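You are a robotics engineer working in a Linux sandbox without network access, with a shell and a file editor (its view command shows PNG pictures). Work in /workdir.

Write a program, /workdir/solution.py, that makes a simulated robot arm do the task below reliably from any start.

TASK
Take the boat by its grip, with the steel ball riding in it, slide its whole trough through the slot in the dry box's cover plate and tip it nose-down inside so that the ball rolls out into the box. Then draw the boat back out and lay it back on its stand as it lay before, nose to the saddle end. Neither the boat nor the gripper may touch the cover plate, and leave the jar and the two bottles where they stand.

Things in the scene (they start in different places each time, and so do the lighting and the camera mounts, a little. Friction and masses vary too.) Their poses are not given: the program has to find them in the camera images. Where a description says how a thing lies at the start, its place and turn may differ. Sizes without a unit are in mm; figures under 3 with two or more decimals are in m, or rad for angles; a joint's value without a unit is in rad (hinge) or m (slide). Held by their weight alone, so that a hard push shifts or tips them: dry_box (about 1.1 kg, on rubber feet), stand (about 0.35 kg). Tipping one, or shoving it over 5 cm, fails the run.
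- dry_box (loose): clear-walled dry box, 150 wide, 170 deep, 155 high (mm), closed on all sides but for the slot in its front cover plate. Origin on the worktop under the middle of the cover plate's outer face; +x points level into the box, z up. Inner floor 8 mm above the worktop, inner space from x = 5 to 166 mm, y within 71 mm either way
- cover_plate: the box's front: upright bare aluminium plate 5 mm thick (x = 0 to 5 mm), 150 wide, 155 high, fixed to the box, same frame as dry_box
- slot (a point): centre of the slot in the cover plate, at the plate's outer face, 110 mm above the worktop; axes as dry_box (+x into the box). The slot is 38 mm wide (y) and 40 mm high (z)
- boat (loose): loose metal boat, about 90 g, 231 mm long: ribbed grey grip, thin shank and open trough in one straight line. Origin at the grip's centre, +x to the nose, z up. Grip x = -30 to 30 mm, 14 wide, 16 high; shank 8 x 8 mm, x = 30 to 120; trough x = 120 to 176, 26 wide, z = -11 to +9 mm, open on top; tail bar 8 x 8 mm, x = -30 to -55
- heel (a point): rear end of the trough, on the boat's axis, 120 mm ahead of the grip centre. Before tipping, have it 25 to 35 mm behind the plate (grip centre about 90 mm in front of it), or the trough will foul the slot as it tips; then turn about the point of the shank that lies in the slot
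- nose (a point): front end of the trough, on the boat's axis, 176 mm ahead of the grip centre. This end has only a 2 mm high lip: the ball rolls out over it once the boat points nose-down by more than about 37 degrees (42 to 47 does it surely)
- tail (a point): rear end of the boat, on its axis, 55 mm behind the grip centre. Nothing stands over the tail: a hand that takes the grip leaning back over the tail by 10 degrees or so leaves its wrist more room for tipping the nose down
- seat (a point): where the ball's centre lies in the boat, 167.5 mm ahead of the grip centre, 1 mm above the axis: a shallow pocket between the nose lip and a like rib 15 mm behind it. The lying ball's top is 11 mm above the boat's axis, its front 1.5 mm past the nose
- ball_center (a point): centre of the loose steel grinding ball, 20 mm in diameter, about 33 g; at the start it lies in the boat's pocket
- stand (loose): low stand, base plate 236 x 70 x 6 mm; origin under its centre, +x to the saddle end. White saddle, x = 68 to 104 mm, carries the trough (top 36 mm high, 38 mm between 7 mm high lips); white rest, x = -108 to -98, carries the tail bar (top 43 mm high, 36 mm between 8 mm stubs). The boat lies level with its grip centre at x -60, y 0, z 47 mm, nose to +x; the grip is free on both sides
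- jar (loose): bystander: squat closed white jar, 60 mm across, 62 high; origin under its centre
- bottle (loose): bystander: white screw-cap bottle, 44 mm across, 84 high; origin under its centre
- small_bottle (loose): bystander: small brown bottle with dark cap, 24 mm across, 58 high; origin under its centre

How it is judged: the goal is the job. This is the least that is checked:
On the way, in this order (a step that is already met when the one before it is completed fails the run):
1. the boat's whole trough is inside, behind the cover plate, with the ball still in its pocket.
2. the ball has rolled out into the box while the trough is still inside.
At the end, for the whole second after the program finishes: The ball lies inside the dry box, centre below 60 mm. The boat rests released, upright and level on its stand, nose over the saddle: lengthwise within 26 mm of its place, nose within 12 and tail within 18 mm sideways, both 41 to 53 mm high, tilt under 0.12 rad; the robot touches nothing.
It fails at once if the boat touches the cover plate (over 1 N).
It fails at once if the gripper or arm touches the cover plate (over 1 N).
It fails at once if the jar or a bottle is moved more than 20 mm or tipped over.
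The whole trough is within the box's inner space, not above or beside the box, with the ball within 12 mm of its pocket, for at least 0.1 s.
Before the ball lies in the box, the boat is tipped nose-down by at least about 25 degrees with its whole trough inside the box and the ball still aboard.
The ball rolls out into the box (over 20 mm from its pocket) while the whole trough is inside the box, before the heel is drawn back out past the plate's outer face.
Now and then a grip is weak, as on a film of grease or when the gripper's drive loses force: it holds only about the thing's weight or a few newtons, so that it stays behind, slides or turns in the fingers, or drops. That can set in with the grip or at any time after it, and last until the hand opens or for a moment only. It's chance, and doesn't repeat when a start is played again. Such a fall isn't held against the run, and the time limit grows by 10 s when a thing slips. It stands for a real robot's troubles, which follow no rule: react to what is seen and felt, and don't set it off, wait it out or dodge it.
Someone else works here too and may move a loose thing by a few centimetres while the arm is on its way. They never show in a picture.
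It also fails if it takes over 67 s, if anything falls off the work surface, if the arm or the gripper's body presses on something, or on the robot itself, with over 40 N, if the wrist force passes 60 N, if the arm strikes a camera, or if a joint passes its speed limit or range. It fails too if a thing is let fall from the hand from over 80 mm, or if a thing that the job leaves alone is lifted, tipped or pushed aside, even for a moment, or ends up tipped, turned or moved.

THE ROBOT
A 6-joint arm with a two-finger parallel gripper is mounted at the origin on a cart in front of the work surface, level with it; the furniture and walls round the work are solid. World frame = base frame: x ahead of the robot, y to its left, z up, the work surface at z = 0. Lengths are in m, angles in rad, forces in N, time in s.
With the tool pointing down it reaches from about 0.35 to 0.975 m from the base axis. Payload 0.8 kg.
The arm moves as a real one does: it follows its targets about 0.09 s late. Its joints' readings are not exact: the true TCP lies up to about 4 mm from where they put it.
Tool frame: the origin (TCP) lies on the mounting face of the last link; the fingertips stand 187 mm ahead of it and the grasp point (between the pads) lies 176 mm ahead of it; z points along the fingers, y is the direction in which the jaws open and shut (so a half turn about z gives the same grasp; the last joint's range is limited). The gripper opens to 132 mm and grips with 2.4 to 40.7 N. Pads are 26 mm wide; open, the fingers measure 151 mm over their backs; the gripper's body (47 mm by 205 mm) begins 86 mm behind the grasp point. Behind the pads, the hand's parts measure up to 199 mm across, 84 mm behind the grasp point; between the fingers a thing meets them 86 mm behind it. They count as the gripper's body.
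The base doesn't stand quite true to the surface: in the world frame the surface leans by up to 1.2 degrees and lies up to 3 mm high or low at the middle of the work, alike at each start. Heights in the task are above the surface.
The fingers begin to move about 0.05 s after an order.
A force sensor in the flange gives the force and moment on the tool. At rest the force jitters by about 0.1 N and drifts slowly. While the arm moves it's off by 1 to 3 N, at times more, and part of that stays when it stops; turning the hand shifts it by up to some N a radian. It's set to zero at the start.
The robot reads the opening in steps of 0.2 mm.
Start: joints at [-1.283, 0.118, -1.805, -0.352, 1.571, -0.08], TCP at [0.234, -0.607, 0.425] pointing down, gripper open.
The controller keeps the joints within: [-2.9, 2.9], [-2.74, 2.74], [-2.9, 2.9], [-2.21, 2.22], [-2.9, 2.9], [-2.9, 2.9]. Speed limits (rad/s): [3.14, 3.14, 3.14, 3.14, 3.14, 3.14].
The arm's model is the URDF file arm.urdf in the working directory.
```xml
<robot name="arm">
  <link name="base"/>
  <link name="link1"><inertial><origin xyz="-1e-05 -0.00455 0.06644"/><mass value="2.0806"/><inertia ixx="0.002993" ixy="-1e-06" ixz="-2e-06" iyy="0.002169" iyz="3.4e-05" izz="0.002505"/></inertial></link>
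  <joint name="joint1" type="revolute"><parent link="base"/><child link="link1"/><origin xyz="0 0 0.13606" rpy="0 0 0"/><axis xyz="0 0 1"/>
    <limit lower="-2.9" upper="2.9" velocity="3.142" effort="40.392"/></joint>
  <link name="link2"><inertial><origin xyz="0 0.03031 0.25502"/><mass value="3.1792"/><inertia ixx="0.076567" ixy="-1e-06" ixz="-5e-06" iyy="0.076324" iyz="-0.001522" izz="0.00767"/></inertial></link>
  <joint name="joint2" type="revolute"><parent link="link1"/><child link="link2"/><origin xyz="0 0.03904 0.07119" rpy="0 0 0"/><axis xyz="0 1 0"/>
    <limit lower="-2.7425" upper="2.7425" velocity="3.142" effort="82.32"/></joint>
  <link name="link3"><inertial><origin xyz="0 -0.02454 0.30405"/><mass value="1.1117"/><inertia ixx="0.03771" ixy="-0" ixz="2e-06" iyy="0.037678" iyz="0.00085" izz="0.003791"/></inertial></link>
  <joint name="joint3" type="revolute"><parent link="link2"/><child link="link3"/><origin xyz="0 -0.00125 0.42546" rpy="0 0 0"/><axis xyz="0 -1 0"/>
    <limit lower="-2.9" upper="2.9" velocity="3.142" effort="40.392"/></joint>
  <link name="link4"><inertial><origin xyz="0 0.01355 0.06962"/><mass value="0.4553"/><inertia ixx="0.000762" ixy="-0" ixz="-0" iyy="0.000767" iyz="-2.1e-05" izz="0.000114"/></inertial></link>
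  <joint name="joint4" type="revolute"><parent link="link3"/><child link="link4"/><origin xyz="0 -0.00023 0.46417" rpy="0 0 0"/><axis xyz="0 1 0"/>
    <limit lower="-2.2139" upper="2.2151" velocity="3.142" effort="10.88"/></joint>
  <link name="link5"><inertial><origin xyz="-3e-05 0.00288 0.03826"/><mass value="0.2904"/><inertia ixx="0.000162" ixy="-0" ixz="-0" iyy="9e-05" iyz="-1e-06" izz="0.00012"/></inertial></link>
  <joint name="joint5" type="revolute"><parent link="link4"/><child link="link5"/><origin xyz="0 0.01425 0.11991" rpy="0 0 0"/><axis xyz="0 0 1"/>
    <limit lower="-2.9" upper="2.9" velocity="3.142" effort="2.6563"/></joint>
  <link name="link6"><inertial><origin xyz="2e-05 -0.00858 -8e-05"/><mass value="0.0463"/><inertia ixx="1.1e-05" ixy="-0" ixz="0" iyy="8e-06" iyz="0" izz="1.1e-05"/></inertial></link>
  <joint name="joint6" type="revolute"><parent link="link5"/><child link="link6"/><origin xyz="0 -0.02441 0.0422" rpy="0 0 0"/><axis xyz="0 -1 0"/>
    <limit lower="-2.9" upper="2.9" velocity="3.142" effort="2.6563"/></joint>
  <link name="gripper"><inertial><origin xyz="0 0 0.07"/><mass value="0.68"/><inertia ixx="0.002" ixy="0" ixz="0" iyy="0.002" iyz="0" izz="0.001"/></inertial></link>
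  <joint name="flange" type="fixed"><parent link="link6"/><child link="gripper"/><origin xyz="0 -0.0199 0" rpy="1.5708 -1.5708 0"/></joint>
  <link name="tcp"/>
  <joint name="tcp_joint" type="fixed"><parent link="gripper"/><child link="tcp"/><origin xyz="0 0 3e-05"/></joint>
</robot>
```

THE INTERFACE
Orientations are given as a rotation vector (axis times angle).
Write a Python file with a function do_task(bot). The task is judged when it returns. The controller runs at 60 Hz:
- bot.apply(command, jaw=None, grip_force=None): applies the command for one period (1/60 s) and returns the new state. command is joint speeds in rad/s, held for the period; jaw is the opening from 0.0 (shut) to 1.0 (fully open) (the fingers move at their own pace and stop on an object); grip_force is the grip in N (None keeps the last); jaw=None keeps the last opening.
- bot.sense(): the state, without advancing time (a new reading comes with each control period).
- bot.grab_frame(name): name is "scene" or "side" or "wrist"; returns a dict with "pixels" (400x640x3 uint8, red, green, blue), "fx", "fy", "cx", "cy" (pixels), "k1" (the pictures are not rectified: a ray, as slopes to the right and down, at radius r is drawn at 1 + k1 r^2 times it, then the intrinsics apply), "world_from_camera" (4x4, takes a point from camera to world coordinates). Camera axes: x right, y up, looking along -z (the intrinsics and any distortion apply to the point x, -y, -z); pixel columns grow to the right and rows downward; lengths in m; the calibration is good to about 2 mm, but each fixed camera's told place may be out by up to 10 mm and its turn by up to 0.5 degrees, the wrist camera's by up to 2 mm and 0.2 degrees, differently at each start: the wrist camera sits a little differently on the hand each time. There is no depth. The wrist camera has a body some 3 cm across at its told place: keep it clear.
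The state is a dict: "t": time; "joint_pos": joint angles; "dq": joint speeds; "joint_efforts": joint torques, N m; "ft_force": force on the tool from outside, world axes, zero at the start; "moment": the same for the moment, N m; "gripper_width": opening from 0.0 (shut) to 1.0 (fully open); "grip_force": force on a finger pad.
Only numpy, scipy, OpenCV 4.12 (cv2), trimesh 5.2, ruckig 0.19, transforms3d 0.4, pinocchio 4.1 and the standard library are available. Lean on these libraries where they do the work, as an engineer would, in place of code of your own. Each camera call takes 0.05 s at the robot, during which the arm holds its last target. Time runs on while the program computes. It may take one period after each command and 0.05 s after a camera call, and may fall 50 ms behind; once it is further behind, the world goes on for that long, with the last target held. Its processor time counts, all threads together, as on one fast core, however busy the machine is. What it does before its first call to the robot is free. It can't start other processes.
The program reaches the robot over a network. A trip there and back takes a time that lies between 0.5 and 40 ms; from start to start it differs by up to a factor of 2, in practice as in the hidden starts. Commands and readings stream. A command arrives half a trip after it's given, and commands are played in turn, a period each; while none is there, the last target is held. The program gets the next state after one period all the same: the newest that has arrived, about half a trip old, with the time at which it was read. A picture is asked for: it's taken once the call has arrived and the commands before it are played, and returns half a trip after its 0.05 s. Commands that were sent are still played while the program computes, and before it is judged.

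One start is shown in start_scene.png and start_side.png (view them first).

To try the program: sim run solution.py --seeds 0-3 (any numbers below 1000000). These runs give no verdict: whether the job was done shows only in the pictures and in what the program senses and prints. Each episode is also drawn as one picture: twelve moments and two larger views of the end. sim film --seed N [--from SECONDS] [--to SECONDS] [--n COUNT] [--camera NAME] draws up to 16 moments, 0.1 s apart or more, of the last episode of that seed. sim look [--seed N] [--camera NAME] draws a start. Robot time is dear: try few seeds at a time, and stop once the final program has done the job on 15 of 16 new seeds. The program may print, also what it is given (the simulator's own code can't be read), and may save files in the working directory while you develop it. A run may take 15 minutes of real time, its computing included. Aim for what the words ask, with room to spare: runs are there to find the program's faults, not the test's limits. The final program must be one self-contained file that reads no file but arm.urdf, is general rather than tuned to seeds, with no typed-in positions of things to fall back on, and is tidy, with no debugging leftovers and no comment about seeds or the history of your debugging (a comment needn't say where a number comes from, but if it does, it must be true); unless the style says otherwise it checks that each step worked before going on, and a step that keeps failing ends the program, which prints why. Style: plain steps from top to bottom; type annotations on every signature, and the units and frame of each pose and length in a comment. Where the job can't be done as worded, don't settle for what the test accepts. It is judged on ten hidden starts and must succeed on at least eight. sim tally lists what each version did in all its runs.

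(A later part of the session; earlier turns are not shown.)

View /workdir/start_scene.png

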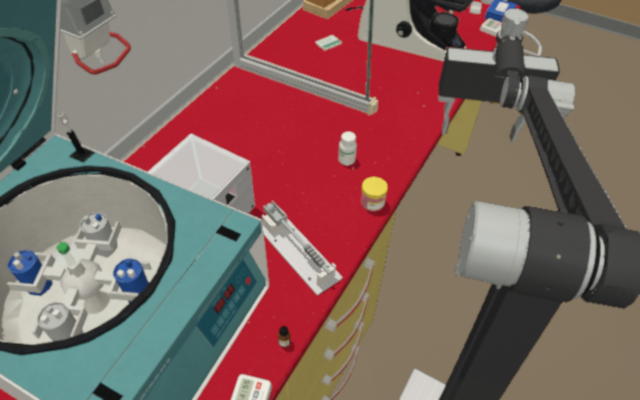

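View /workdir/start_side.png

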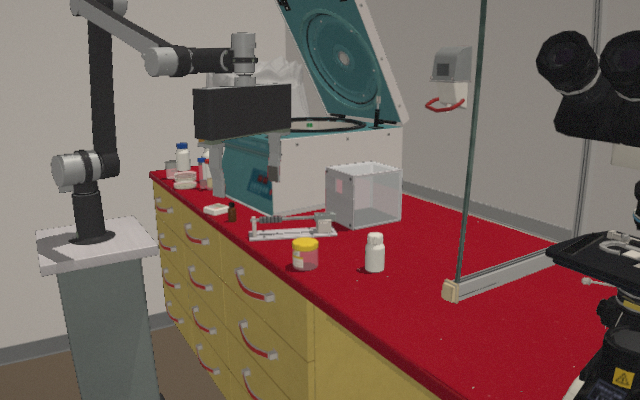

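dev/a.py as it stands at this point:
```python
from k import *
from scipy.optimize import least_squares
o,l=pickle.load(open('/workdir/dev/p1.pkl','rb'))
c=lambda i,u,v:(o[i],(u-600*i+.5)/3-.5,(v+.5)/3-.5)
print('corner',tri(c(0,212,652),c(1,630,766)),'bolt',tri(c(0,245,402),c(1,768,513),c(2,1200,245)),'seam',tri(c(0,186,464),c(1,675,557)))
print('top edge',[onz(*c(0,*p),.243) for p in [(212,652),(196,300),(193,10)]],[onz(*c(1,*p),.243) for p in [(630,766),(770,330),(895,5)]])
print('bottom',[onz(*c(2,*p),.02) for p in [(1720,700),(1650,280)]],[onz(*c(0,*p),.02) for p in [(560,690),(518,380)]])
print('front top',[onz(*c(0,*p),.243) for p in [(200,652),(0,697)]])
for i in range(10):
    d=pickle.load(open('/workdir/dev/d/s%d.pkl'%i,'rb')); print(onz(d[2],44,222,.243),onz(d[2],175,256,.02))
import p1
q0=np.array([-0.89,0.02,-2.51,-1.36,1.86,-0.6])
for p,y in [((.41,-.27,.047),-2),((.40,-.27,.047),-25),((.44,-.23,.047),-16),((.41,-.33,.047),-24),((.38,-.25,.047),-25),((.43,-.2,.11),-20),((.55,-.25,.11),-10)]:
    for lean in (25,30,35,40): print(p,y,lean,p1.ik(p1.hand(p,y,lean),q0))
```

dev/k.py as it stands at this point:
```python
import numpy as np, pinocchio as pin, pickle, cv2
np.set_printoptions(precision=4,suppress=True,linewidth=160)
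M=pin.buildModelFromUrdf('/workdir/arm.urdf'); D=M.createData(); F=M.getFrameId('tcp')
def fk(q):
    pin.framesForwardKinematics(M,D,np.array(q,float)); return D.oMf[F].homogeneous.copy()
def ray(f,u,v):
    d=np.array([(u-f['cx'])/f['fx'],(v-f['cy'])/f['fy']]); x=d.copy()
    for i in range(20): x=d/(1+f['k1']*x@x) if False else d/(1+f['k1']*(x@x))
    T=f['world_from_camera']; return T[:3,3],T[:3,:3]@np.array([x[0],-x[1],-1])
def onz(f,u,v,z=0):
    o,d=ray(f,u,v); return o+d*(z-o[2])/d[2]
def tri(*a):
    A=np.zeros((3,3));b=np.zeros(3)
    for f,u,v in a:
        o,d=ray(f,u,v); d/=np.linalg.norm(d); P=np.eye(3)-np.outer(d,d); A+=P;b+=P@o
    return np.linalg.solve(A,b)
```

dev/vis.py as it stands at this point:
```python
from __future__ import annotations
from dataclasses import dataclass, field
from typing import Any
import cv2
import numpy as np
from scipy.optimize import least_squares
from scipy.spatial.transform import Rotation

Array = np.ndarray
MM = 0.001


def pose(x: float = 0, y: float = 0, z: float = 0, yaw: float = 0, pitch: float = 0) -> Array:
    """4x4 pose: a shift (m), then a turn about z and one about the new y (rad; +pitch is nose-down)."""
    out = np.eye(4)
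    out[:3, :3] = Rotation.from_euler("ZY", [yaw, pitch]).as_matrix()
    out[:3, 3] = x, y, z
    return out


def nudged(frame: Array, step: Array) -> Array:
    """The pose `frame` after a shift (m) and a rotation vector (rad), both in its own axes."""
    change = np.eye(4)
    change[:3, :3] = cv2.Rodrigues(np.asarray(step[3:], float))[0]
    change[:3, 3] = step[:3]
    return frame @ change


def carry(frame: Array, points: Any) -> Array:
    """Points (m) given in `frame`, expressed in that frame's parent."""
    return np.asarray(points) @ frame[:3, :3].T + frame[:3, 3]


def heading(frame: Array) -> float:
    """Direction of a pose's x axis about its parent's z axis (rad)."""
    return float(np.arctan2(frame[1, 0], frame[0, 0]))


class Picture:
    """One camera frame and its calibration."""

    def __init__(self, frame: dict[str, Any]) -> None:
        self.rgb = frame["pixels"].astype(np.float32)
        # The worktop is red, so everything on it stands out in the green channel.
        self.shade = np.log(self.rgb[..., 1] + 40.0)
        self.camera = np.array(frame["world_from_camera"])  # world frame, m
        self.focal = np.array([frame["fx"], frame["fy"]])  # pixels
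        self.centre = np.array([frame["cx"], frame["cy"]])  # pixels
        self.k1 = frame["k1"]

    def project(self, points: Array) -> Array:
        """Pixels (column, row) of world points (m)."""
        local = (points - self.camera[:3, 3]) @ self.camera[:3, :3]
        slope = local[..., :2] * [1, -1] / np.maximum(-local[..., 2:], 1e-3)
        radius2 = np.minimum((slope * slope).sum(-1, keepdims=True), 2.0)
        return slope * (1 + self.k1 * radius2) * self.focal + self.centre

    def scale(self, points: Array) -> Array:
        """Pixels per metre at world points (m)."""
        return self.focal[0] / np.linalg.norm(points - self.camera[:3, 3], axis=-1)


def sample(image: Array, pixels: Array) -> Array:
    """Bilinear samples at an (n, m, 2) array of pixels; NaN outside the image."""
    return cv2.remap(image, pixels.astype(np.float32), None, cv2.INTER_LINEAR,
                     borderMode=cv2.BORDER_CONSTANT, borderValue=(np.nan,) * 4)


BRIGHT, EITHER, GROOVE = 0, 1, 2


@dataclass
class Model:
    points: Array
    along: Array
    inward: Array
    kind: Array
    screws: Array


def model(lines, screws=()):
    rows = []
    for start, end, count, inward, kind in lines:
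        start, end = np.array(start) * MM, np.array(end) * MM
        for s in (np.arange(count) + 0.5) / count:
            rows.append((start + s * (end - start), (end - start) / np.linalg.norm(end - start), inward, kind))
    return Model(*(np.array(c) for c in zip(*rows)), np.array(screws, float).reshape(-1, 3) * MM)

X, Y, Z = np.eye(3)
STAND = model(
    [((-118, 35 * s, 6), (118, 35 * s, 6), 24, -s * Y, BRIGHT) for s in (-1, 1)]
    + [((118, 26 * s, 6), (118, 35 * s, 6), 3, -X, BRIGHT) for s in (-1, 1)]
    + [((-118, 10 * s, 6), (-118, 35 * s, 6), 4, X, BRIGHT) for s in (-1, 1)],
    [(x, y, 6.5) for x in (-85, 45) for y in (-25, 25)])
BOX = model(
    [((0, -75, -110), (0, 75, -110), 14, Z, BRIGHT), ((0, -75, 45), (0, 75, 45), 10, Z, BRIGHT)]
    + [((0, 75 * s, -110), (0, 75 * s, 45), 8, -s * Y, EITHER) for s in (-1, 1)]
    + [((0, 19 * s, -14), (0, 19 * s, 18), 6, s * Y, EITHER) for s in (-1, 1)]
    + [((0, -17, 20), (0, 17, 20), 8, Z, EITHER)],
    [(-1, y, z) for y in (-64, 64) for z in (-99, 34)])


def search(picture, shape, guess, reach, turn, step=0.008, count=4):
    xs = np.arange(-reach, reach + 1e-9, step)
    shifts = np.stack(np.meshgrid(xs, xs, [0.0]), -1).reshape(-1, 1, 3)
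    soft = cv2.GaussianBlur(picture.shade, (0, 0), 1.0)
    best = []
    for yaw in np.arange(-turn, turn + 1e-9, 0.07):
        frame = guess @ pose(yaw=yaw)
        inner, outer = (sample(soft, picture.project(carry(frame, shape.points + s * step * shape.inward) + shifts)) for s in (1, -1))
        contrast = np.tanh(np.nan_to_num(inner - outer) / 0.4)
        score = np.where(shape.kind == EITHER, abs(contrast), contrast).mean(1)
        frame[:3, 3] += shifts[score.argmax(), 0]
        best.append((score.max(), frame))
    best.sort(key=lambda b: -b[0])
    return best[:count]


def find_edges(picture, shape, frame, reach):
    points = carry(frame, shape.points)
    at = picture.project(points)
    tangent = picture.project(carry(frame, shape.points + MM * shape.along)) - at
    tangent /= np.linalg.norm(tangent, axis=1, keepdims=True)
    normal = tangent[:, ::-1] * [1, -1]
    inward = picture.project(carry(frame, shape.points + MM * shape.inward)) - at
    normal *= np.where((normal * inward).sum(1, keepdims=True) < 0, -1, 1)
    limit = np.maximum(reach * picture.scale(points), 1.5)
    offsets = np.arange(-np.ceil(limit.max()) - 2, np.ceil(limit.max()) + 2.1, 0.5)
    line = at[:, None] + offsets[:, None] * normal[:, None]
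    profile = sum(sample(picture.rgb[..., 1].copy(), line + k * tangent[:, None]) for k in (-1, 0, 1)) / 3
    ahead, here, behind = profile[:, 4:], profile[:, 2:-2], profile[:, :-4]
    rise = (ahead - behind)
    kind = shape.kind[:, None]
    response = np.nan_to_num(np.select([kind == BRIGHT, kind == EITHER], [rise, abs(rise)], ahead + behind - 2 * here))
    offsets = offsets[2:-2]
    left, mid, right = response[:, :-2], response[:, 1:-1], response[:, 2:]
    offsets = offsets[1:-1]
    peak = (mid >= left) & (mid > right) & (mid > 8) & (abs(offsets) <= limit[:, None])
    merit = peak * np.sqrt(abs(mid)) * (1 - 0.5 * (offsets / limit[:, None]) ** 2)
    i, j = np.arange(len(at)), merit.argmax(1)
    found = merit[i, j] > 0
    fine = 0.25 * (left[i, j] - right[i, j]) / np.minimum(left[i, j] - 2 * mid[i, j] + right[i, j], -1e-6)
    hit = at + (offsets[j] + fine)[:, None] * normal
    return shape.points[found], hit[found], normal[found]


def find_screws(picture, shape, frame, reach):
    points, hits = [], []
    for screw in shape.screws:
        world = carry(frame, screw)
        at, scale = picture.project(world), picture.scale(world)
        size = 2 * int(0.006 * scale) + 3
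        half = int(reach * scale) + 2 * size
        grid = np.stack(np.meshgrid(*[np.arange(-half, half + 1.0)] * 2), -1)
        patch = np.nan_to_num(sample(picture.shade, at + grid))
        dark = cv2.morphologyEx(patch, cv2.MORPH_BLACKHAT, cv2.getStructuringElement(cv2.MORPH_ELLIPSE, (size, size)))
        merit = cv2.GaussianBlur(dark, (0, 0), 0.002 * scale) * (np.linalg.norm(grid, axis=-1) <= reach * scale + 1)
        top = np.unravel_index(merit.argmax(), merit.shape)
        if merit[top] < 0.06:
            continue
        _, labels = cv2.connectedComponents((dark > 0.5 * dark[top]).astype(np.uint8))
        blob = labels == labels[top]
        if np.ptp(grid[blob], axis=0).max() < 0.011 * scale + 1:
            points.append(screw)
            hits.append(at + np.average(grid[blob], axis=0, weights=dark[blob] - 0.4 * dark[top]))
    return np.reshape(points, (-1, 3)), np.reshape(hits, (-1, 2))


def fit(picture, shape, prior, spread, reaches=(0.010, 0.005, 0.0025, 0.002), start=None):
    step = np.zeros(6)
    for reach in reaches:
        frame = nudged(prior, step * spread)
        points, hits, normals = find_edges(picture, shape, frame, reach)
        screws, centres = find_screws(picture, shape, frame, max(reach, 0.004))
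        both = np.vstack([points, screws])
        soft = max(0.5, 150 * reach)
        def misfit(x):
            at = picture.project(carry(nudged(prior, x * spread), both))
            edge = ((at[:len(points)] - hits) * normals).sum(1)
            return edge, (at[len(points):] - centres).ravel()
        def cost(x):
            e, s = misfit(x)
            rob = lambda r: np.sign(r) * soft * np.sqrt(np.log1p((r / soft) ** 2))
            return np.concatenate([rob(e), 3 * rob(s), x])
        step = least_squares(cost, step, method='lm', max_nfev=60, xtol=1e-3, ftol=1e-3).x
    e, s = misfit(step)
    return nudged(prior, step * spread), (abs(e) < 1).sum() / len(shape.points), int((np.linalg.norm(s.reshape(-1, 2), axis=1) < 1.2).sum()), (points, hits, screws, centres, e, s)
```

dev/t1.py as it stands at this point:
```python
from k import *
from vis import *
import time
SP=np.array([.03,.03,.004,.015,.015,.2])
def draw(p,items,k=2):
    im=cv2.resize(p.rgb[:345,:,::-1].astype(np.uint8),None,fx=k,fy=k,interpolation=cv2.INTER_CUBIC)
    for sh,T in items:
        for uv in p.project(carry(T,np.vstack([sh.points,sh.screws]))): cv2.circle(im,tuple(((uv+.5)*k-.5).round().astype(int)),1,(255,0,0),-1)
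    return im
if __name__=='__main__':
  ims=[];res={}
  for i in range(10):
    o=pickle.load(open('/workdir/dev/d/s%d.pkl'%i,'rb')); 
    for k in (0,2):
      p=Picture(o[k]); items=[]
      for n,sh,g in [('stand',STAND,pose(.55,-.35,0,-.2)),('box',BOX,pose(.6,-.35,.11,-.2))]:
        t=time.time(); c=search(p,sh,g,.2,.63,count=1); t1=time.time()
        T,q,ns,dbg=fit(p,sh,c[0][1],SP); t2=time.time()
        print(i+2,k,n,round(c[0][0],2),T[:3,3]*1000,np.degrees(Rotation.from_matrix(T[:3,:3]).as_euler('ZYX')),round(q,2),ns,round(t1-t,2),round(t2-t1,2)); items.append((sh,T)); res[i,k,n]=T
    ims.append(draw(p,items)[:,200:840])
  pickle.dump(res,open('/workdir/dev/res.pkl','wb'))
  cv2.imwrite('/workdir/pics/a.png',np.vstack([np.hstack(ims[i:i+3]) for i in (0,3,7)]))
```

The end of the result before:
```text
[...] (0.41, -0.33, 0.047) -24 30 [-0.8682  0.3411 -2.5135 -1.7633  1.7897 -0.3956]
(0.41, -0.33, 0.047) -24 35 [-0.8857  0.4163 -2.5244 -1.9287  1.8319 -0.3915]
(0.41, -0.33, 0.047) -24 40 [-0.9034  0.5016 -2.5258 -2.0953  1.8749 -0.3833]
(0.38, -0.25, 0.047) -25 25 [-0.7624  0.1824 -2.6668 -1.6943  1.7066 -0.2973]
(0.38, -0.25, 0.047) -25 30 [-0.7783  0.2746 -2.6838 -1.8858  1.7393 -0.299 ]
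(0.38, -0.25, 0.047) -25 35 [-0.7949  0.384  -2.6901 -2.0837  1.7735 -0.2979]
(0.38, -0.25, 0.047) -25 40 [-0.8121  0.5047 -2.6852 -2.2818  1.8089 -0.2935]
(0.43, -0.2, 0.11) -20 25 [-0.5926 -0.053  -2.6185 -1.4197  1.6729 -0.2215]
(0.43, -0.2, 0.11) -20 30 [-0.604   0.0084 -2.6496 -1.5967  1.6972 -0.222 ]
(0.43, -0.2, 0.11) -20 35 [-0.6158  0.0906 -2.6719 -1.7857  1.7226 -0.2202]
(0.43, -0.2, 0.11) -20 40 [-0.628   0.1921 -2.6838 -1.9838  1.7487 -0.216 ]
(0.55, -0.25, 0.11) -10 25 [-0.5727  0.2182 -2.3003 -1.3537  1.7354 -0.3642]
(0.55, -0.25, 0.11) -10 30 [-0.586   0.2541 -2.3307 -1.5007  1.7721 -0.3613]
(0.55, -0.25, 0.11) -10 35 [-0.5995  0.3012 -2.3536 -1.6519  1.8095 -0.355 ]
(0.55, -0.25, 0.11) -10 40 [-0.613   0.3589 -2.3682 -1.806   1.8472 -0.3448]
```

```bash
cd /workdir; cat > solution.py <<'E'
"""Tip a steel ball from a boat into a dry box through its slot, then lay the boat back on its stand.

Lengths are in m and angles in rad unless marked otherwise. A pose is a 4x4 matrix, in the world
frame unless marked otherwise. The hand frame is the tool frame moved to the grasp point; the slot,
stand and boat frames are those of the task.
"""
from dataclasses import dataclass
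from typing import Any, Callable

import cv2
import numpy as np
import pinocchio as pin
from ruckig import InputParameter, Ruckig, Trajectory
from scipy.optimize import least_squares
from scipy.spatial.transform import Rotation

Array = np.ndarray
inv = np.linalg.inv
MM = 0.001  # m
DEG = np.pi / 180  # rad
X, Y, Z = np.eye(3)


class StepFailed(Exception):
    """A step did not work and cannot be put right."""


# ---------------------------------------------------------------- poses

def pose(x: float = 0, y: float = 0, z: float = 0, yaw: float = 0, pitch: float = 0) -> Array:
    """A shift (m), then a turn about z and one about the new y (rad; positive pitch is nose-down)."""
    out = np.eye(4)
    out[:3, :3] = Rotation.from_euler("ZY", [yaw, pitch]).as_matrix()
    out[:3, 3] = x, y, z
    return out


def nudged(frame: Array, step: Array) -> Array:
    """`frame` after a shift (m) and a rotation vector (rad), both in its own axes."""
    change = np.eye(4)
    change[:3, :3] = pin.exp3(step[3:])
    change[:3, 3] = step[:3]
    return frame @ change


def offset(start: Array, end: Array) -> Array:
    """The shift (m) and rotation vector (rad), in the axes of `start`, that take it to `end`."""
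    change = inv(start) @ end
    return np.concatenate([change[:3, 3], pin.log3(change[:3, :3])])


def place(frame: Array, points: Array) -> Array:
    """Points (m) given in `frame`, expressed in that frame's parent."""
    return points @ frame[:3, :3].T + frame[:3, 3]


def heading(frame: Array) -> float:
    """Direction of a pose's x axis about its parent's z axis (rad)."""
    return float(np.arctan2(frame[1, 0], frame[0, 0]))


# ---------------------------------------------------------------- what the things look like

# Kinds of line: a step that is brighter on its inner side, any step, a dark line, a bright line.
STEP, ANY_STEP, GROOVE, RIDGE = range(4)


@dataclass
class Shape:
    """Visible features of a thing, in its own frame (m)."""
    points: Array  # points on its lines
    along: Array  # direction of the line at each point
    inward: Array  # direction towards the line's inner side
    kind: Array  # kind of line at each point
    screws: Array  # centres of dark screw heads


def shape(lines: list[tuple], screws: list[tuple]) -> Shape:
    """Build a Shape from lines (start in mm, end in mm, samples, inward, kind) and screws (mm)."""
    rows = []
    for start, end, count, inward, kind in lines:
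        run = np.subtract(end, start)
        rows += [((start + s * run) * MM, run / np.linalg.norm(run), inward, kind)
                 for s in (np.arange(count) + 0.5) / count]
    return Shape(*(np.array(column) for column in zip(*rows)), np.reshape(screws, (-1, 3)) * MM)


SIDES = (-1, 1)
STAND = shape(  # stand frame: outline of the base plate
    [((-118, 35 * s, 6), (118, 35 * s, 6), 20, -s * Y, STEP) for s in SIDES]
    + [((118, 26 * s, 6), (118, 35 * s, 6), 3, -X, STEP) for s in SIDES]
    + [((-118, 24 * s, 6), (-118, 35 * s, 6), 3, X, STEP) for s in SIDES],
    [(x, 25 * s, 6.5) for x in (-80, 50) for s in SIDES])
PLATE = shape(  # slot frame: outline of the cover plate and of the slot
    [((0, -75, -110), (0, 75, -110), 14, Z, STEP), ((0, -75, 45), (0, 75, 45), 10, Z, STEP),
     ((0, -17, 20), (0, 17, 20), 6, Z, ANY_STEP)]
    + [((0, 75 * s, -110), (0, 75 * s, 45), 8, -s * Y, ANY_STEP) for s in SIDES]
    + [((0, 19 * s, -14), (0, 19 * s, 18), 5, s * Y, ANY_STEP) for s in SIDES],
    [(-1, 64 * s, z) for s in SIDES for z in (-99, 34)])
BOAT = shape(  # boat frame: ribs and end of the grip, shank, heel and walls of the trough
    [((x, -5, 8), (x, 5, 8), 3, X, GROOVE) for x in range(-20, 21, 10)]
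    + [((30, -5, 8), (30, 5, 8), 3, X, ANY_STEP), ((120, -11, 9), (120, 11, 9), 8, X, STEP)]
    + [((36, 4 * s, 4), (112, 4 * s, 4), 10, -s * Y, ANY_STEP) for s in SIDES]
    + [((124, 12.2 * s, 9), (174, 12.2 * s, 9), 10, -s * Y, RIDGE) for s in SIDES], [])
# The centrifuge beside the box. Origin on the worktop under its front right corner, +x along its side.
CENTRIFUGE_TOP = 0.243  # m above the worktop
CENTRIFUGE = shape(
    [((0, 0, 20), (300, 0, 20), 20, Y, STEP), ((0, 0, 20), (0, 160, 20), 16, X, STEP),
     ((0, 0, 60), (0, 0, 220), 8, X, STEP)], [])

# How far a fitted pose is expected to lie from its guess: x, y, z (m) and turns about them (rad).
ON_WORKTOP = np.array([0.03, 0.03, 0.004, 0.012, 0.012, 0.2])
ON_STAND = np.array([0.01, 0.01, 0.0003, 0.002, 0.002, 0.05])
IN_HAND = np.array([0.002, 0.002, 0.0005, 0.002, 0.05, 0.02])


# ---------------------------------------------------------------- finding things in pictures

class Picture:
    """One camera frame and its calibration."""

    def __init__(self, frame: dict[str, Any]) -> None:
        self.rgb = frame["pixels"].astype(np.float32)
        self.green = self.rgb[..., 1].copy()  # the worktop is red, so things stand out in this channel
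        self.camera = np.array(frame["world_from_camera"])  # pose, m
        self.focal = np.array([frame["fx"], frame["fy"]])  # pixels
        self.centre = np.array([frame["cx"], frame["cy"]])  # pixels
        self.k1 = float(frame["k1"])

    def project(self, points: Array) -> Array:
        """Pixels (column, row) of world points (m)."""
        x, y, z = np.moveaxis((points - self.camera[:3, 3]) @ self.camera[:3, :3], -1, 0)
        depth = np.maximum(-z, MM)
        gain = (1 + self.k1 * np.minimum((x * x + y * y) / depth**2, 2.0)) / depth
        return np.stack([x * gain * self.focal[0] + self.centre[0], self.centre[1] - y * gain * self.focal[1]], -1)

    def scale(self, points: Array) -> Array:
        """Pixels per metre at world points (m)."""
        return self.focal[0] / np.linalg.norm(points - self.camera[:3, 3], axis=-1)


def sample(image: Array, pixels: Array) -> Array:
    """Bilinear samples at an (n, m, 2) array of pixels; NaN outside the image."""
    return cv2.remap(image, pixels.astype(np.float32), None, cv2.INTER_LINEAR,
                     borderMode=cv2.BORDER_CONSTANT, borderValue=(np.nan,) * 4)


def search(picture: Picture, thing: Shape, around: Array, reach: float, turn: float) -> list[Array]:
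    """The poses within `reach` (m) and `turn` (rad) of `around` that best match an outline, best first."""
    step = 8 * MM
    axis = np.arange(-reach, reach + MM, step)
    shifts = np.stack(np.meshgrid(axis, axis, [0.0]), -1).reshape(-1, 1, 3) @ around[:3, :3].T
    shade = cv2.GaussianBlur(np.log(picture.green + 40), (0, 0), 1.0)
    points, inward, kind = thing.points[::2], thing.inward[::2], thing.kind[::2]
    found = []
    for yaw in np.arange(-turn, turn + DEG, 4 * DEG):
        frame = around @ pose(yaw=yaw)
        inner, outer = (sample(shade, picture.project(place(frame, points + s * step * inward) + shifts))
                        for s in (1, -1))
        contrast = np.tanh(np.nan_to_num(inner - outer) / 0.4)
        score = np.where(kind == ANY_STEP, abs(contrast), contrast).mean(1)
        frame[:3, 3] += shifts[score.argmax(), 0]
        found.append((score.max(), frame))
    return [frame for _, frame in sorted(found, key=lambda item: -item[0])[:3]]


def find_lines(picture: Picture, thing: Shape, frame: Array, reach: float) -> tuple[Array, Array, Array]:
    """Look across each line within `reach` (m): its points (own frame, m), their pixels and normals."""
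    world = place(frame, thing.points)
    at = picture.project(world)
    tangent = picture.project(place(frame, thing.points + MM * thing.along)) - at
    tangent /= np.linalg.norm(tangent, axis=1, keepdims=True)
    normal = tangent[:, ::-1] * [1, -1]
    inward = picture.project(place(frame, thing.points + MM * thing.inward)) - at
    normal *= np.where((normal * inward).sum(1, keepdims=True) < 0, -1, 1)

    limit = np.maximum(reach * picture.scale(world), 1.5)[:, None]  # pixels
    across = np.arange(-np.ceil(limit.max()) - 2, np.ceil(limit.max()) + 2.1, 0.5)  # pixels
    line = at[:, None] + across[:, None] * normal[:, None]
    profile = sum(sample(picture.green, line + k * tangent[:, None]) for k in (-1, 0, 1)) / 3
    rise = profile[:, 5:-1] - profile[:, 1:-5]
    dip = profile[:, 6:] + profile[:, :-6] - 2 * profile[:, 3:-3]
    response = np.nan_to_num(np.choose(thing.kind[:, None], [rise, abs(rise), dip, -dip]))

    left, mid, right, across = response[:, :-2], response[:, 1:-1], response[:, 2:], across[4:-4]
    peak = (mid >= left) & (mid > right) & (mid > 8) & (abs(across) <= limit)
    merit = peak * np.sqrt(abs(mid)) * (1 - 0.5 * (across / limit) ** 2)
    best = np.arange(len(at)), merit.argmax(1)
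    fine = 0.25 * (left - right)[best] / np.minimum((left - 2 * mid + right)[best], -1e-6)
    hits = at + (across[best[1]] + fine)[:, None] * normal
    seen = merit[best] > 0
    return thing.points[seen], hits[seen], normal[seen]


def find_screws(picture: Picture, thing: Shape, frame: Array, reach: float) -> tuple[Array, Array]:
    """Look for each screw head within `reach` (m): those seen (own frame, m) and their pixels."""
    screws, hits = [], []
    for screw in thing.screws:
        world = place(frame, screw)
        at, scale = picture.project(world), picture.scale(world)
        size = 2 * int(6 * MM * scale) + 3  # pixels, a little more than a head
        half = int(reach * scale) + 2 * size
        grid = np.stack(np.meshgrid(*[np.arange(-half, half + 1.0)] * 2), -1)
        patch = np.log(np.nan_to_num(sample(picture.green, at + grid)) + 40)
        dark = cv2.morphologyEx(patch, cv2.MORPH_BLACKHAT, cv2.getStructuringElement(cv2.MORPH_ELLIPSE, (size, size)))
        merit = cv2.GaussianBlur(dark, (0, 0), 2 * MM * scale) * (np.linalg.norm(grid, axis=-1) <= reach * scale + 1)
        top = np.unravel_index(merit.argmax(), merit.shape)
        if merit[top] < 0.06:
            continue
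        labels = cv2.connectedComponents((dark >= 0.5 * dark[top]).astype(np.uint8))[1]
        blob = labels == labels[top]
        if dark[top] > 0 and np.ptp(grid[blob], axis=0).max() < 11 * MM * scale + 1:
            screws.append(screw)
            hits.append(at + np.average(grid[blob], axis=0, weights=dark[blob] - 0.4 * dark[top]))
    return np.reshape(screws, (-1, 3)), np.reshape(hits, (-1, 2))


@dataclass
class Sighting:
    """A thing's fitted pose and how well the picture bears it out."""
    frame: Array  # pose, m
    lines: float  # share of its line points found within a pixel
    screws: int  # number of its screws found within about a pixel

    @property
    def score(self) -> float:
        return self.lines + 0.1 * self.screws


def fit(picture: Picture, thing: Shape, guess: Array, spread: Array, reach: float = 10 * MM) -> Sighting:
    """Refine the pose `guess`, which must put the thing's features within `reach` (m) of their place."""

    def misfit(step: Array) -> tuple[Array, Array]:
        at = picture.project(place(nudged(guess, step * spread), np.vstack([points, screws])))
        return ((at[:len(points)] - hits) * normals).sum(1), at[len(points):] - heads

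    def cost(step: Array) -> Array:
        line, screw = (np.sign(r) * soft * np.sqrt(np.log1p((r / soft) ** 2)) for r in misfit(step))  # Cauchy loss
        return np.concatenate([line, 3 * screw.ravel(), step])

    best = np.zeros(6)
    for radius in np.geomspace(reach, 2 * MM, 4):
        frame = nudged(guess, best * spread)
        points, hits, normals = find_lines(picture, thing, frame, radius)
        screws, heads = find_screws(picture, thing, frame, max(radius, 4 * MM))
        soft = max(0.5, 150 * radius)  # pixels
        best = least_squares(cost, best, xtol=1e-3, ftol=1e-3, max_nfev=12).x
    line, screw = misfit(best)
    return Sighting(nudged(guess, best * spread), float((abs(line) < 1).sum() / len(thing.points)),
                    int((np.linalg.norm(screw, axis=1) < 1.2).sum()))


def locate(picture: Picture, thing: Shape, around: Array, reach: float = 0.064, turn: float = 20 * DEG) -> Sighting:
    """Find a thing that stands on the worktop within `reach` (m) and `turn` (rad) of the pose `around`."""
    guesses = [around] + search(picture, thing, around, reach, turn)
    return max((fit(picture, thing, guess, ON_WORKTOP) for guess in guesses), key=lambda seen: seen.score)


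# ---------------------------------------------------------------- the robot

PERIOD = 1 / 60  # s
START_JOINTS = np.array([-1.283, 0.118, -1.805, -0.352, 1.571, -0.08])  # rad, the controller's first target
JOINT_RANGE = np.array([2.9, 2.74, 2.9, 2.21, 2.9, 2.9])  # rad, either way
HAND_IN_TOOL = pose(z=0.176)  # tool frame, m
JAW_SPAN = 0.132  # m
GRIP_FORCE = 40.0  # N
BUMP_FORCE = 18.0  # N, change of the wrist force that stops a move
# Points on the surface of the gripper's body (hand frame, m).
BODY = np.array([(x, y, z) for x in (-23.5, 0, 23.5) for y in (-102.5, -80, -60, 60, 80, 102.5)
                 for z in range(-84, -177, -13)]) * MM


class Robot:
    """Streams smooth hand motions to the arm and takes pictures."""

    def __init__(self, bot: Any) -> None:
        self.model = pin.buildModelFromUrdf("arm.urdf")
        self.data = self.model.createData()
        self.tcp = self.model.getFrameId("tcp")
        self.bot = bot
        self.target = START_JOINTS.copy()  # rad, sum of all commands so far
        self.state = bot.sense()

    def hand_at(self, joints: Array) -> Array:
        """Pose of the hand (m) at the given joint angles (rad)."""
        pin.framesForwardKinematics(self.model, self.data, joints)
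        return self.data.oMf[self.tcp].homogeneous @ HAND_IN_TOOL

    def joints_for(self, hand: Array, seed: Array) -> Array:
        """Joint angles (rad) near `seed` that put the hand at a pose (m)."""
        joints, goal = seed.copy(), hand @ inv(HAND_IN_TOOL)
        for _ in range(60):
            jacobian = pin.computeFrameJacobian(self.model, self.data, joints, self.tcp)
            error = offset(self.data.oMf[self.tcp].homogeneous, goal)
            if abs(error).max() < 1e-6:
                return joints
            step = np.linalg.solve(jacobian, error)
            joints += step * min(1.0, 0.3 / abs(step).max())
        raise StepFailed("a pose is out of the arm's reach")

    def step(self, joints: Array) -> None:
        """Move the target to the given joint angles (rad) in one period."""
        self.state = self.bot.apply((joints - self.target) / PERIOD)
        self.target = joints

    def wait(self, seconds: float) -> None:
        for _ in range(round(seconds / PERIOD)):
            self.step(self.target)

    def settle(self, within: float = 1.5 * MM, timeout: float = 1.2) -> None:
        """Wait until the hand has stayed `within` (m) of its target for a moment, or for `timeout` (s)."""
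        goal, calm = self.hand_at(self.target)[:3, 3], 0
        for _ in range(round(timeout / PERIOD)):
            self.step(self.target)
            calm = calm + 1 if np.linalg.norm(self.hand_at(self.state["joint_pos"])[:3, 3] - goal) < within else 0
            if calm >= 9:
                return

    def follow(self, path: Callable[[float], Array], length: float, speed: float, acceleration: float) -> None:
        """Take the hand along path(0..1), `length` (m) long, at up to `speed` (m/s) and `acceleration` (m/s^2)."""
        limits, timing = InputParameter(1), Trajectory(1)
        length = max(length, 0.1 * MM)
        limits.target_position, limits.max_velocity = [length], [speed]
        limits.max_acceleration, limits.max_jerk = [acceleration], [6 * acceleration]
        Ruckig(1).calculate(limits, timing)
        plan = [self.target]
        for time in np.linspace(0, timing.duration, int(timing.duration / PERIOD) + 2)[1:]:
            plan.append(self.joints_for(path(timing.at_time(time)[0][0] / length), plan[-1]))
        if (np.abs(plan) > JOINT_RANGE - 0.01).any() or abs(np.diff(plan, axis=0)).max() > 2.5 * PERIOD:
            raise StepFailed("a move would pass a joint's range or speed")
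        force = self.state["ft_force"].copy()
        for joints in plan[1:]:
            self.step(joints)
            if np.linalg.norm(self.state["ft_force"] - force) > BUMP_FORCE:
                raise StepFailed("the hand ran into something")

    def move(self, hand: Array, speed: float = 0.3, acceleration: float = 0.8) -> None:
        """Take the hand to a pose (m) in a straight line."""
        start = self.hand_at(self.target)
        change = offset(start, hand)
        length = max(np.linalg.norm(change[:3]), 0.25 * np.linalg.norm(change[3:]))
        self.follow(lambda s: nudged(start, s * change), length, speed, acceleration)

    def set_jaws(self, opening: float) -> None:
        """Order a jaw opening (m)."""
        self.state = self.bot.apply(np.zeros(6), jaw=opening / JAW_SPAN, grip_force=GRIP_FORCE)

    def look(self) -> tuple[Picture, Array]:
        """Let the arm settle, then return a wrist picture and the hand's pose (m) when it was taken."""
        self.settle()
        picture = Picture(self.bot.grab_frame("wrist"))
        self.state = self.bot.sense()
        return picture, self.hand_at(self.state["joint_pos"])


# ---------------------------------------------------------------- the job

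BOAT_ON_STAND = pose(x=-0.060, z=0.047)  # stand frame, m
NOSE, HEEL = 0.176, 0.120  # m along the boat
SLOT_HEIGHT = 0.110  # m above the worktop
SLOT_MIDDLE = pose(x=2.5 * MM)  # slot frame, m: halfway through the plate
OUTSIDE = NOSE + 0.025  # m from the grip centre to the slot's middle, before going in
INSIDE = HEEL - 0.0325  # m, the same with the heel 30 mm behind the plate's inner face
TIP = 46 * DEG


def hand_on_boat(lean: float) -> Array:
    """Pose of the hand in the boat frame (m) when it holds the grip, leaning back by `lean` (rad)."""
    return pose(x=4 * MM, pitch=-lean) @ np.diag([1.0, -1.0, -1.0, 1.0])


def boat_in_slot(entry: Array, distance: float, tip: float = 0.0) -> Array:
    """Pose of the boat (m) with its grip centre `distance` (m) short of the pose `entry`, tipped (rad) about it."""
    return entry @ pose(pitch=tip) @ pose(x=-distance)


def room_for_hand(hand: Array, centrifuge: Array) -> float:
    """Gap (m) between the gripper's body and the centrifuge, with the hand at a pose (m)."""
    x, y, z = place(inv(centrifuge) @ hand, BODY).T
    return float(np.max([-x, -y, z - CENTRIFUGE_TOP], axis=0).min())


def plan_entry(slot: Array, centrifuge: Array, hold: Array) -> Array:
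    """Pose (m) in the slot's middle whose x axis the boat goes in along; `hold` is the hand in the boat frame.

    It is square to the plate unless the gripper's wide body needs it skewed to pass the centrifuge.
    """
    stations = [(d, 0.0) for d in np.linspace(OUTSIDE, INSIDE, 12)] + [(INSIDE, t) for t in np.linspace(0, TIP, 6)]
    for skew in np.arange(0, 30) * DEG:
        entry = slot @ SLOT_MIDDLE @ pose(yaw=skew)
        wanted = np.interp(skew, [8 * DEG, 22 * DEG], [14 * MM, 5 * MM])  # the slot narrows as the skew grows
        if all(room_for_hand(boat_in_slot(entry, *at) @ hold, centrifuge) > wanted for at in stations):
            print("skew", skew / DEG)
            return entry
    raise StepFailed("the box stands too near the centrifuge for the gripper to pass")


def show(name, s):
    f = s.frame
    print(name, (f[:3, 3] * 1000).round(1), (Rotation.from_matrix(f[:3, :3]).as_euler("ZYX") / DEG).round(2), round(s.lines, 2), s.screws)


def do_task(bot: Any) -> None:
    robot = Robot(bot)
    scene = Picture(bot.grab_frame("scene"))
    eye, back = scene.camera[:3, 3], scene.camera[:3, 2]
    seen = locate(scene, STAND, pose(*(eye - back * eye[2] / back[2])), 0.24, 48 * DEG); show("stand", seen)
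    stand = pose(*seen.frame[:2, 3], yaw=heading(seen.frame))
    robot.move(pose(*stand[:2, 3], 0.28, heading(stand) / 2) @ pose(x=-0.07) @ hand_on_boat(32 * DEG), 0.5, 1.5)
    picture, _ = robot.look()
    seen = locate(picture, STAND, stand); show("stand", seen); stand = seen.frame
    seen = locate(picture, PLATE, pose(stand[0, 3] + 0.18, stand[1, 3], SLOT_HEIGHT), 0.176, 40 * DEG); show("slot", seen); slot = seen.frame
    seen = locate(picture, CENTRIFUGE, pose(stand[0, 3], stand[1, 3] + 0.16), 0.16, 12 * DEG); show("cf", seen); centrifuge = seen.frame
    boat = stand @ BOAT_ON_STAND
    lean = next(a for a in np.arange(38, 20, -1) * DEG if abs(robot.joints_for(boat @ hand_on_boat(a), robot.target)[3]) < 2.06)
    hold = hand_on_boat(lean); print("lean", lean / DEG)
    robot.move(boat @ pose(x=-0.015, z=0.07) @ hold)
    picture, _ = robot.look()
    seen = locate(picture, STAND, stand); show("stand", seen); stand = seen.frame
    seen = fit(picture, BOAT, stand @ BOAT_ON_STAND, ON_STAND, 5 * MM); boat = seen.frame; seen.frame = inv(stand) @ boat; show("boat", seen)
    robot.set_jaws(0.06)
    robot.move(boat @ hold, 0.15, 0.5)
    picture, _ = robot.look()
    seen = fit(picture, BOAT, boat, ON_STAND, 4 * MM); seen.frame = inv(boat) @ seen.frame; show("boat", seen)
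    robot.set_jaws(0); robot.wait(1.0)
    print(robot.state["gripper_width"] * 132, robot.state["grip_force"])

    def regard():
        nonlocal hold
        picture, hand = robot.look()
        seen = fit(picture, BOAT, hand @ inv(hold), IN_HAND, 4 * MM)
        hold = inv(seen.frame) @ hand
        seen.frame = hand_on_boat(lean) @ inv(hold); show("hold %.1f" % robot.state["t"], seen)
        return picture
    regard()
    robot.move(boat @ pose(z=0.015) @ hold, 0.05, 0.3)
    regard()
    robot.move(boat @ pose(x=-0.02, z=0.06) @ hold, 0.15, 0.5)
    entry = plan_entry(slot, centrifuge, hold)
    robot.move(boat_in_slot(entry, OUTSIDE + 0.02) @ pose(z=0.05) @ hold, 0.2, 0.5)
    picture = regard()
    seen = locate(picture, PLATE, slot); show("slot", seen); slot = seen.frame
    entry = plan_entry(slot, centrifuge, hold)
    robot.move(boat_in_slot(entry, OUTSIDE) @ hold, 0.1, 0.3)
    picture = regard()
    seen = fit(picture, PLATE, slot, ON_WORKTOP, 4 * MM); show("slot", seen)
    robot.move(boat_in_slot(entry, INSIDE) @ hold, 0.04, 0.1)
    regard()
    robot.follow(lambda s: boat_in_slot(entry, INSIDE, s * TIP) @ hold, 0.25 * TIP, 0.12, 0.25)
    robot.wait(0.6); robot.look(); bot.grab_frame("side")
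    robot.follow(lambda s: boat_in_slot(entry, INSIDE, (1 - s) * TIP) @ hold, 0.25 * TIP, 0.15, 0.25)
    regard()
    robot.move(boat_in_slot(entry, OUTSIDE) @ hold, 0.04, 0.1)
    regard()
    robot.move(stand @ BOAT_ON_STAND @ pose(x=-0.02, z=0.06) @ hold, 0.2, 0.5)
    picture = regard()
    seen = locate(picture, STAND, stand); show("stand", seen); stand = seen.frame
    robot.move(stand @ BOAT_ON_STAND @ pose(z=0.015) @ hold, 0.1, 0.4)
    regard()
    robot.move(stand @ BOAT_ON_STAND @ hold, 0.03, 0.2)
    regard()
    robot.set_jaws(0.06); robot.wait(0.7)
    robot.move(stand @ BOAT_ON_STAND @ pose(x=-0.015, z=0.07) @ hold, 0.15, 0.5)
    picture, _ = robot.look()
    seen = fit(picture, BOAT, stand @ BOAT_ON_STAND, ON_STAND, 5 * MM); seen.frame = inv(stand) @ seen.frame; show("boat", seen)
    bot.grab_frame("side")
E
cat > dev/rec.py <<'E'
import importlib.util, pickle, os, sys, traceback, numpy as np
sp=importlib.util.spec_from_file_location('sol','/workdir/solution.py'); S=importlib.util.module_from_spec(sp); sys.modules['sol']=S; sp.loader.exec_module(S)
class B:
    def __init__(s,b): s.b=b; s.log=[]; s.fr=[]; s.q=S.START_JOINTS.copy()
    def sense(s): return s.b.sense()
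    def apply(s,c,jaw=None,grip_force=None):
        st=s.b.apply(c,jaw=jaw,grip_force=grip_force); s.q=s.q+np.asarray(c)/60; s.log.append((s.q,st)); return st
    def grab_frame(s,n):
        f=s.b.grab_frame(n); g=dict(f); g['name']=n; g['s']=s.b.sense(); s.fr.append(g); return f
def do_task(bot):
    b=B(bot)
    try: S.do_task(b)
    except Exception: print(traceback.format_exc())
    n=len(os.listdir('/workdir/dev/r')); print('rec',n)
    pickle.dump((b.fr,b.log),open('/workdir/dev/r/%d.pkl'%n,'wb'))
E
mkdir -p dev/r; cat > dev/t1.py <<'E'
import sys; sys.path.insert(0,'/workdir')
from k import pickle
from solution import *
import time
for i in range(10):
    o=pickle.load(open('/workdir/dev/d/s%d.pkl'%i,'rb')); t=time.time()
    scene=Picture(o[0]); eye, back = scene.camera[:3, 3], scene.camera[:3, 2]
    seen = locate(scene, STAND, pose(*(eye - back * eye[2] / back[2])), 0.24, 48 * DEG); show("stand", seen); t1=time.time()
    stand = pose(*seen.frame[:2, 3], yaw=heading(seen.frame)); picture=Picture(o[2])
    seen = locate(picture, STAND, stand); show("stand", seen); stand = seen.frame; t2=time.time()
    seen = locate(picture, PLATE, pose(stand[0, 3] + 0.18, stand[1, 3], SLOT_HEIGHT), 0.176, 40 * DEG); show("slot", seen); slot = seen.frame
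    seen = locate(picture, CENTRIFUGE, pose(stand[0, 3], stand[1, 3] + 0.16), 0.16, 12 * DEG); show("cf", seen); t3=time.time()
    plan_entry(slot,seen.frame,hand_on_boat(35*DEG)); print(t1-t,t2-t1,t3-t2,time.time()-t3)
r=Robot(type('b',(),{'sense':lambda s:0})()); print(r.hand_at(r.joints_for(stand@BOAT_ON_STAND@hand_on_boat(.6),r.target)))
E
cd dev; OMP_NUM_THREADS=1 python3 t1.py
```

```text
stand [ 497.6 -287.9    0. ] [-24.69   0.39  -0.17] 0.88 2
stand [ 504.1 -311.4    0. ] [-24.38   0.13   0.08] 0.77 3
slot [ 663.3 -314.   105.2] [-19.89  -0.04  -0.82] 0.93 3
cf [ 485.  -166.3    0. ] [ 3.63  0.09 -0.05] 0.95 0
skew 11.0
0.491901159286499 0.0841829776763916 0.3477480411529541 0.0021255016326904297
stand [ 465.6 -333.9    1. ] [-21.     0.23  -0.43] 0.83 2
stand [ 461.2 -340.5   -1. ] [-21.32  -0.05   0.23] 0.92 4
slot [ 680.  -278.6  106.1] [-9.65  0.15 -0.46] 0.77 4
cf [ 485.3 -164.5    0. ] [3.81 0.18 0.  ] 1.0 0
skew 11.0
0.3979775905609131 0.08059334754943848 0.2636294364929199 0.0030221939086914062
stand [ 491.5 -307.9    0.9] [-20.84   0.36  -0.39] 0.85 2
stand [ 494.  -313.1    1.1] [-20.76  -0.01   0.07] 0.75 2
slot [ 648.9 -413.1  106.3] [-19.64  -0.13  -0.46] 0.88 4
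cf [ 485.9 -166.     0.1] [3.82 0.15 0.04] 0.95 0
skew 0.0
0.4048428535461426 0.08415007591247559 0.2510969638824463 0.0009810924530029297
stand [ 467.2 -343.5    0.3] [-24.28   0.43  -0.44] 0.81 4
stand [ 462.3 -346.7   -1.3] [-24.64   0.05   0.21] 0.87 4
slot [ 633.  -261.6  106.1] [-15.95  -0.2   -0.92] 0.77 4
cf [ 487.8 -165.8   -0. ] [3.71 0.07 0.03] 0.82 0
skew 29.000000000000004
0.2686600685119629 0.07771515846252441 0.3102450370788574 0.013425827026367188
stand [ 508.1 -225.8    0.5] [-16.81   0.26  -0.1 ] 0.6 2
stand [ 496.8 -232.2    0.7] [-16.56  -0.03  -0.02] 0.58 3
slot [ 649.2 -256.2  105.9] [-13.71   0.17  -0.56] 0.84 4
cf [ 484.7 -164.9    0. ] [ 3.82  0.14 -0.  ] 0.86 0
skew 29.000000000000004
0.367779016494751 0.07677888870239258 0.2571728229522705 0.014834165573120117
stand [ 456.6 -285.5   -0.7] [-2.7   0.5  -0.34] 0.75 2
stand [ 467.1 -296.    -2.2] [-2.36  0.03  0.23] 0.79 4
slot [ 631.  -302.9  105.7] [-16.85  -0.06  -0.85] 0.71 4
cf [ 484.7 -165.1   -0.1] [ 3.83  0.19 -0.03] 0.98 0
skew 10.0
0.49430251121520996 0.09369564056396484 0.29569244384765625 0.0034551620483398438
stand [ 518.9 -240.3    0.2] [-15.71   0.27  -0.28] 0.6 3
stand [ 507.5 -237.7   -0.4] [-16.24   0.05  -0.07] 0.58 3
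slot [ 663.4 -284.4  105.5] [-5.78  0.27 -0.55] 0.77 4
cf [ 485.6 -164.9    0. ] [ 3.6   0.12 -0.03] 0.93 0
skew 6.0
0.4232602119445801 0.10506749153137207 0.26733851432800293 0.002207040786743164
stand [ 497.8 -256.5    0.8] [-0.05  0.05 -0.13] 0.56 1
stand [ 502.5 -271.     1.2] [0.28 0.06 0.03] 0.81 2
slot [ 702.  -310.3  107.4] [-5.76 -0.01 -0.46] 0.93 4
cf [ 486.3 -166.1    0. ] [ 3.74  0.   -0.11] 1.0 0
skew 0.0
0.47300243377685547 0.10230064392089844 0.3060483932495117 0.0011873245239257812
stand [ 491.5 -370.6    0.5] [-2.59  0.31 -0.25] 0.87 2
stand [ 493.1 -380.6   -2.6] [-1.7   0.24 -0.04] 0.88 4
slot [ 668.7 -342.3  106.9] [-18.54  -0.13  -0.68] 0.8 3
cf [ 485.1 -164.3    0. ] [ 3.78  0.16 -0.08] 1.0 0
skew 3.0
0.46497488021850586 0.11660003662109375 0.2632105350494385 0.0012252330780029297
stand [ 457.5 -290.8   -2. ] [-22.33   0.71  -0.31] 0.4 4
stand [ 461.5 -292.7   -2.6] [-22.27  -0.13   0.13] 0.65 3
slot [ 632.4 -316.2  104.5] [-20.82   0.04  -0.71] 0.88 4
cf [ 484.5 -167.6    0.1] [ 3.62  0.12 -0.08] 1.0 0
skew 11.0
0.4482583999633789 0.10713434219360352 0.24597787857055664 0.0033779144287109375
Traceback (most recent call last):
  File "/workdir/dev/t1.py", line 14, in <module>
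    r=Robot(type('b',(),{'sense':lambda s:0})()); print(r.hand_at(r.joints_for(stand@BOAT_ON_STAND@hand_on_boat(.6),r.target)))
                                                                  ~~~~~~~~~~~~^^^^^^^^^^^^^^^^^^^^^^^^^^^^^^^^^^^^^^^^^^^^^^^
  File "/workdir/solution.py", line 299, in joints_for
    raise StepFailed("a pose is out of the arm's reach")
solution.StepFailed: a pose is out of the arm's reach
```

```bash
cd /workdir; python3 - <<'E'
s=open('solution.py').read()
def rep(a,b):
    global s
    assert a in s,a
    s=s.replace(a,b)
rep('''yaw: float = 0, pitch: float = 0) -> Array:
    """A shift (m), then a turn about z and one about the new y (rad; positive pitch is nose-down)."""''','''yaw: float = 0, pitch: float = 0, roll: float = 0) -> Array:
    """A shift (m), then turns about z, the new y and the new x (rad; positive pitch is nose-down)."""''')
rep('Rotation.from_euler("ZY", [yaw, pitch]).as_matrix()','pin.rpy.rpyToMatrix(roll, pitch, yaw)')
rep('''            jacobian = pin.computeFrameJacobian(self.model, self.data, joints, self.tcp)
            error = offset(self.data.oMf[self.tcp].homogeneous, goal)
''','''            error = offset(self.hand_at(joints) @ inv(HAND_IN_TOOL), goal)
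''')
rep('np.linalg.solve(jacobian, error)','np.linalg.solve(pin.computeFrameJacobian(self.model, self.data, joints, self.tcp), error)')
rep('pose(x=4 * MM, pitch=-lean)','pose(x=-6 * MM, pitch=-lean)')
rep('''tip: float = 0.0) -> Array:''','''tip: float = 0.0, roll: float = 0.0) -> Array:''')
rep('pose(pitch=tip) @','pose(pitch=tip, roll=roll) @')
rep(''' + [(INSIDE, t) for t in np.linspace(0, TIP, 6)]''','')
rep('''def show(''','''def plan_roll(entry: Array, centrifuge: Array, hold: Array) -> float:
    """Least roll (rad) that keeps the gripper's body off the centrifuge while the boat tips about the pose `entry`."""
    for roll in np.arange(0, 27, 2) * DEG:
        if all(room_for_hand(boat_in_slot(entry, INSIDE, tip, roll) @ hold, centrifuge) > 8 * MM
               for tip in np.linspace(0, TIP, 10)):
            print("roll", roll / DEG)
            return roll
    raise StepFailed("the box stands too near the centrifuge to tip the boat")


def show(''')
rep('''    robot.follow(lambda s: boat_in_slot(entry, INSIDE, s * TIP)''','''    roll = plan_roll(entry, centrifuge, hold)
    robot.move(boat_in_slot(entry, INSIDE, 0, roll) @ hold, 0.12, 0.25)
    robot.follow(lambda s: boat_in_slot(entry, INSIDE, s * TIP, roll)''')
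rep('''(1 - s) * TIP) @ hold, 0.25 * TIP, 0.15, 0.25)
''','''(1 - s) * TIP, roll) @ hold, 0.25 * TIP, 0.15, 0.25)
    robot.move(boat_in_slot(entry, INSIDE) @ hold, 0.12, 0.25)
''')
open('solution.py','w').write(s)
E
cd dev; sed -i 's/plan_entry(slot,seen.frame,hand_on_boat(35\*DEG));/plan_roll(plan_entry(slot,seen.frame,hand_on_boat(36*DEG)),seen.frame,hand_on_boat(36*DEG));/' t1.py;  OMP_NUM_THREADS=1 python3 t1.py | grep -v -e ^st -e ^sl -e ^cf -e ^0
```

```text
skew 11.0
roll 0.0
skew 11.0
roll 0.0
skew 0.0
roll 0.0
skew 22.0
roll 4.0
skew 21.0
roll 4.0
skew 10.0
roll 0.0
skew 6.0
roll 0.0
skew 0.0
roll 0.0
skew 3.0
roll 0.0
skew 11.0
roll 0.0
[[ 0.7622 -0.3789  0.525   0.4003]
 [-0.3134 -0.9254 -0.213  -0.2678]
 [ 0.5665 -0.0022 -0.8241  0.0442]
 [ 0.      0.      0.      1.    ]]
```

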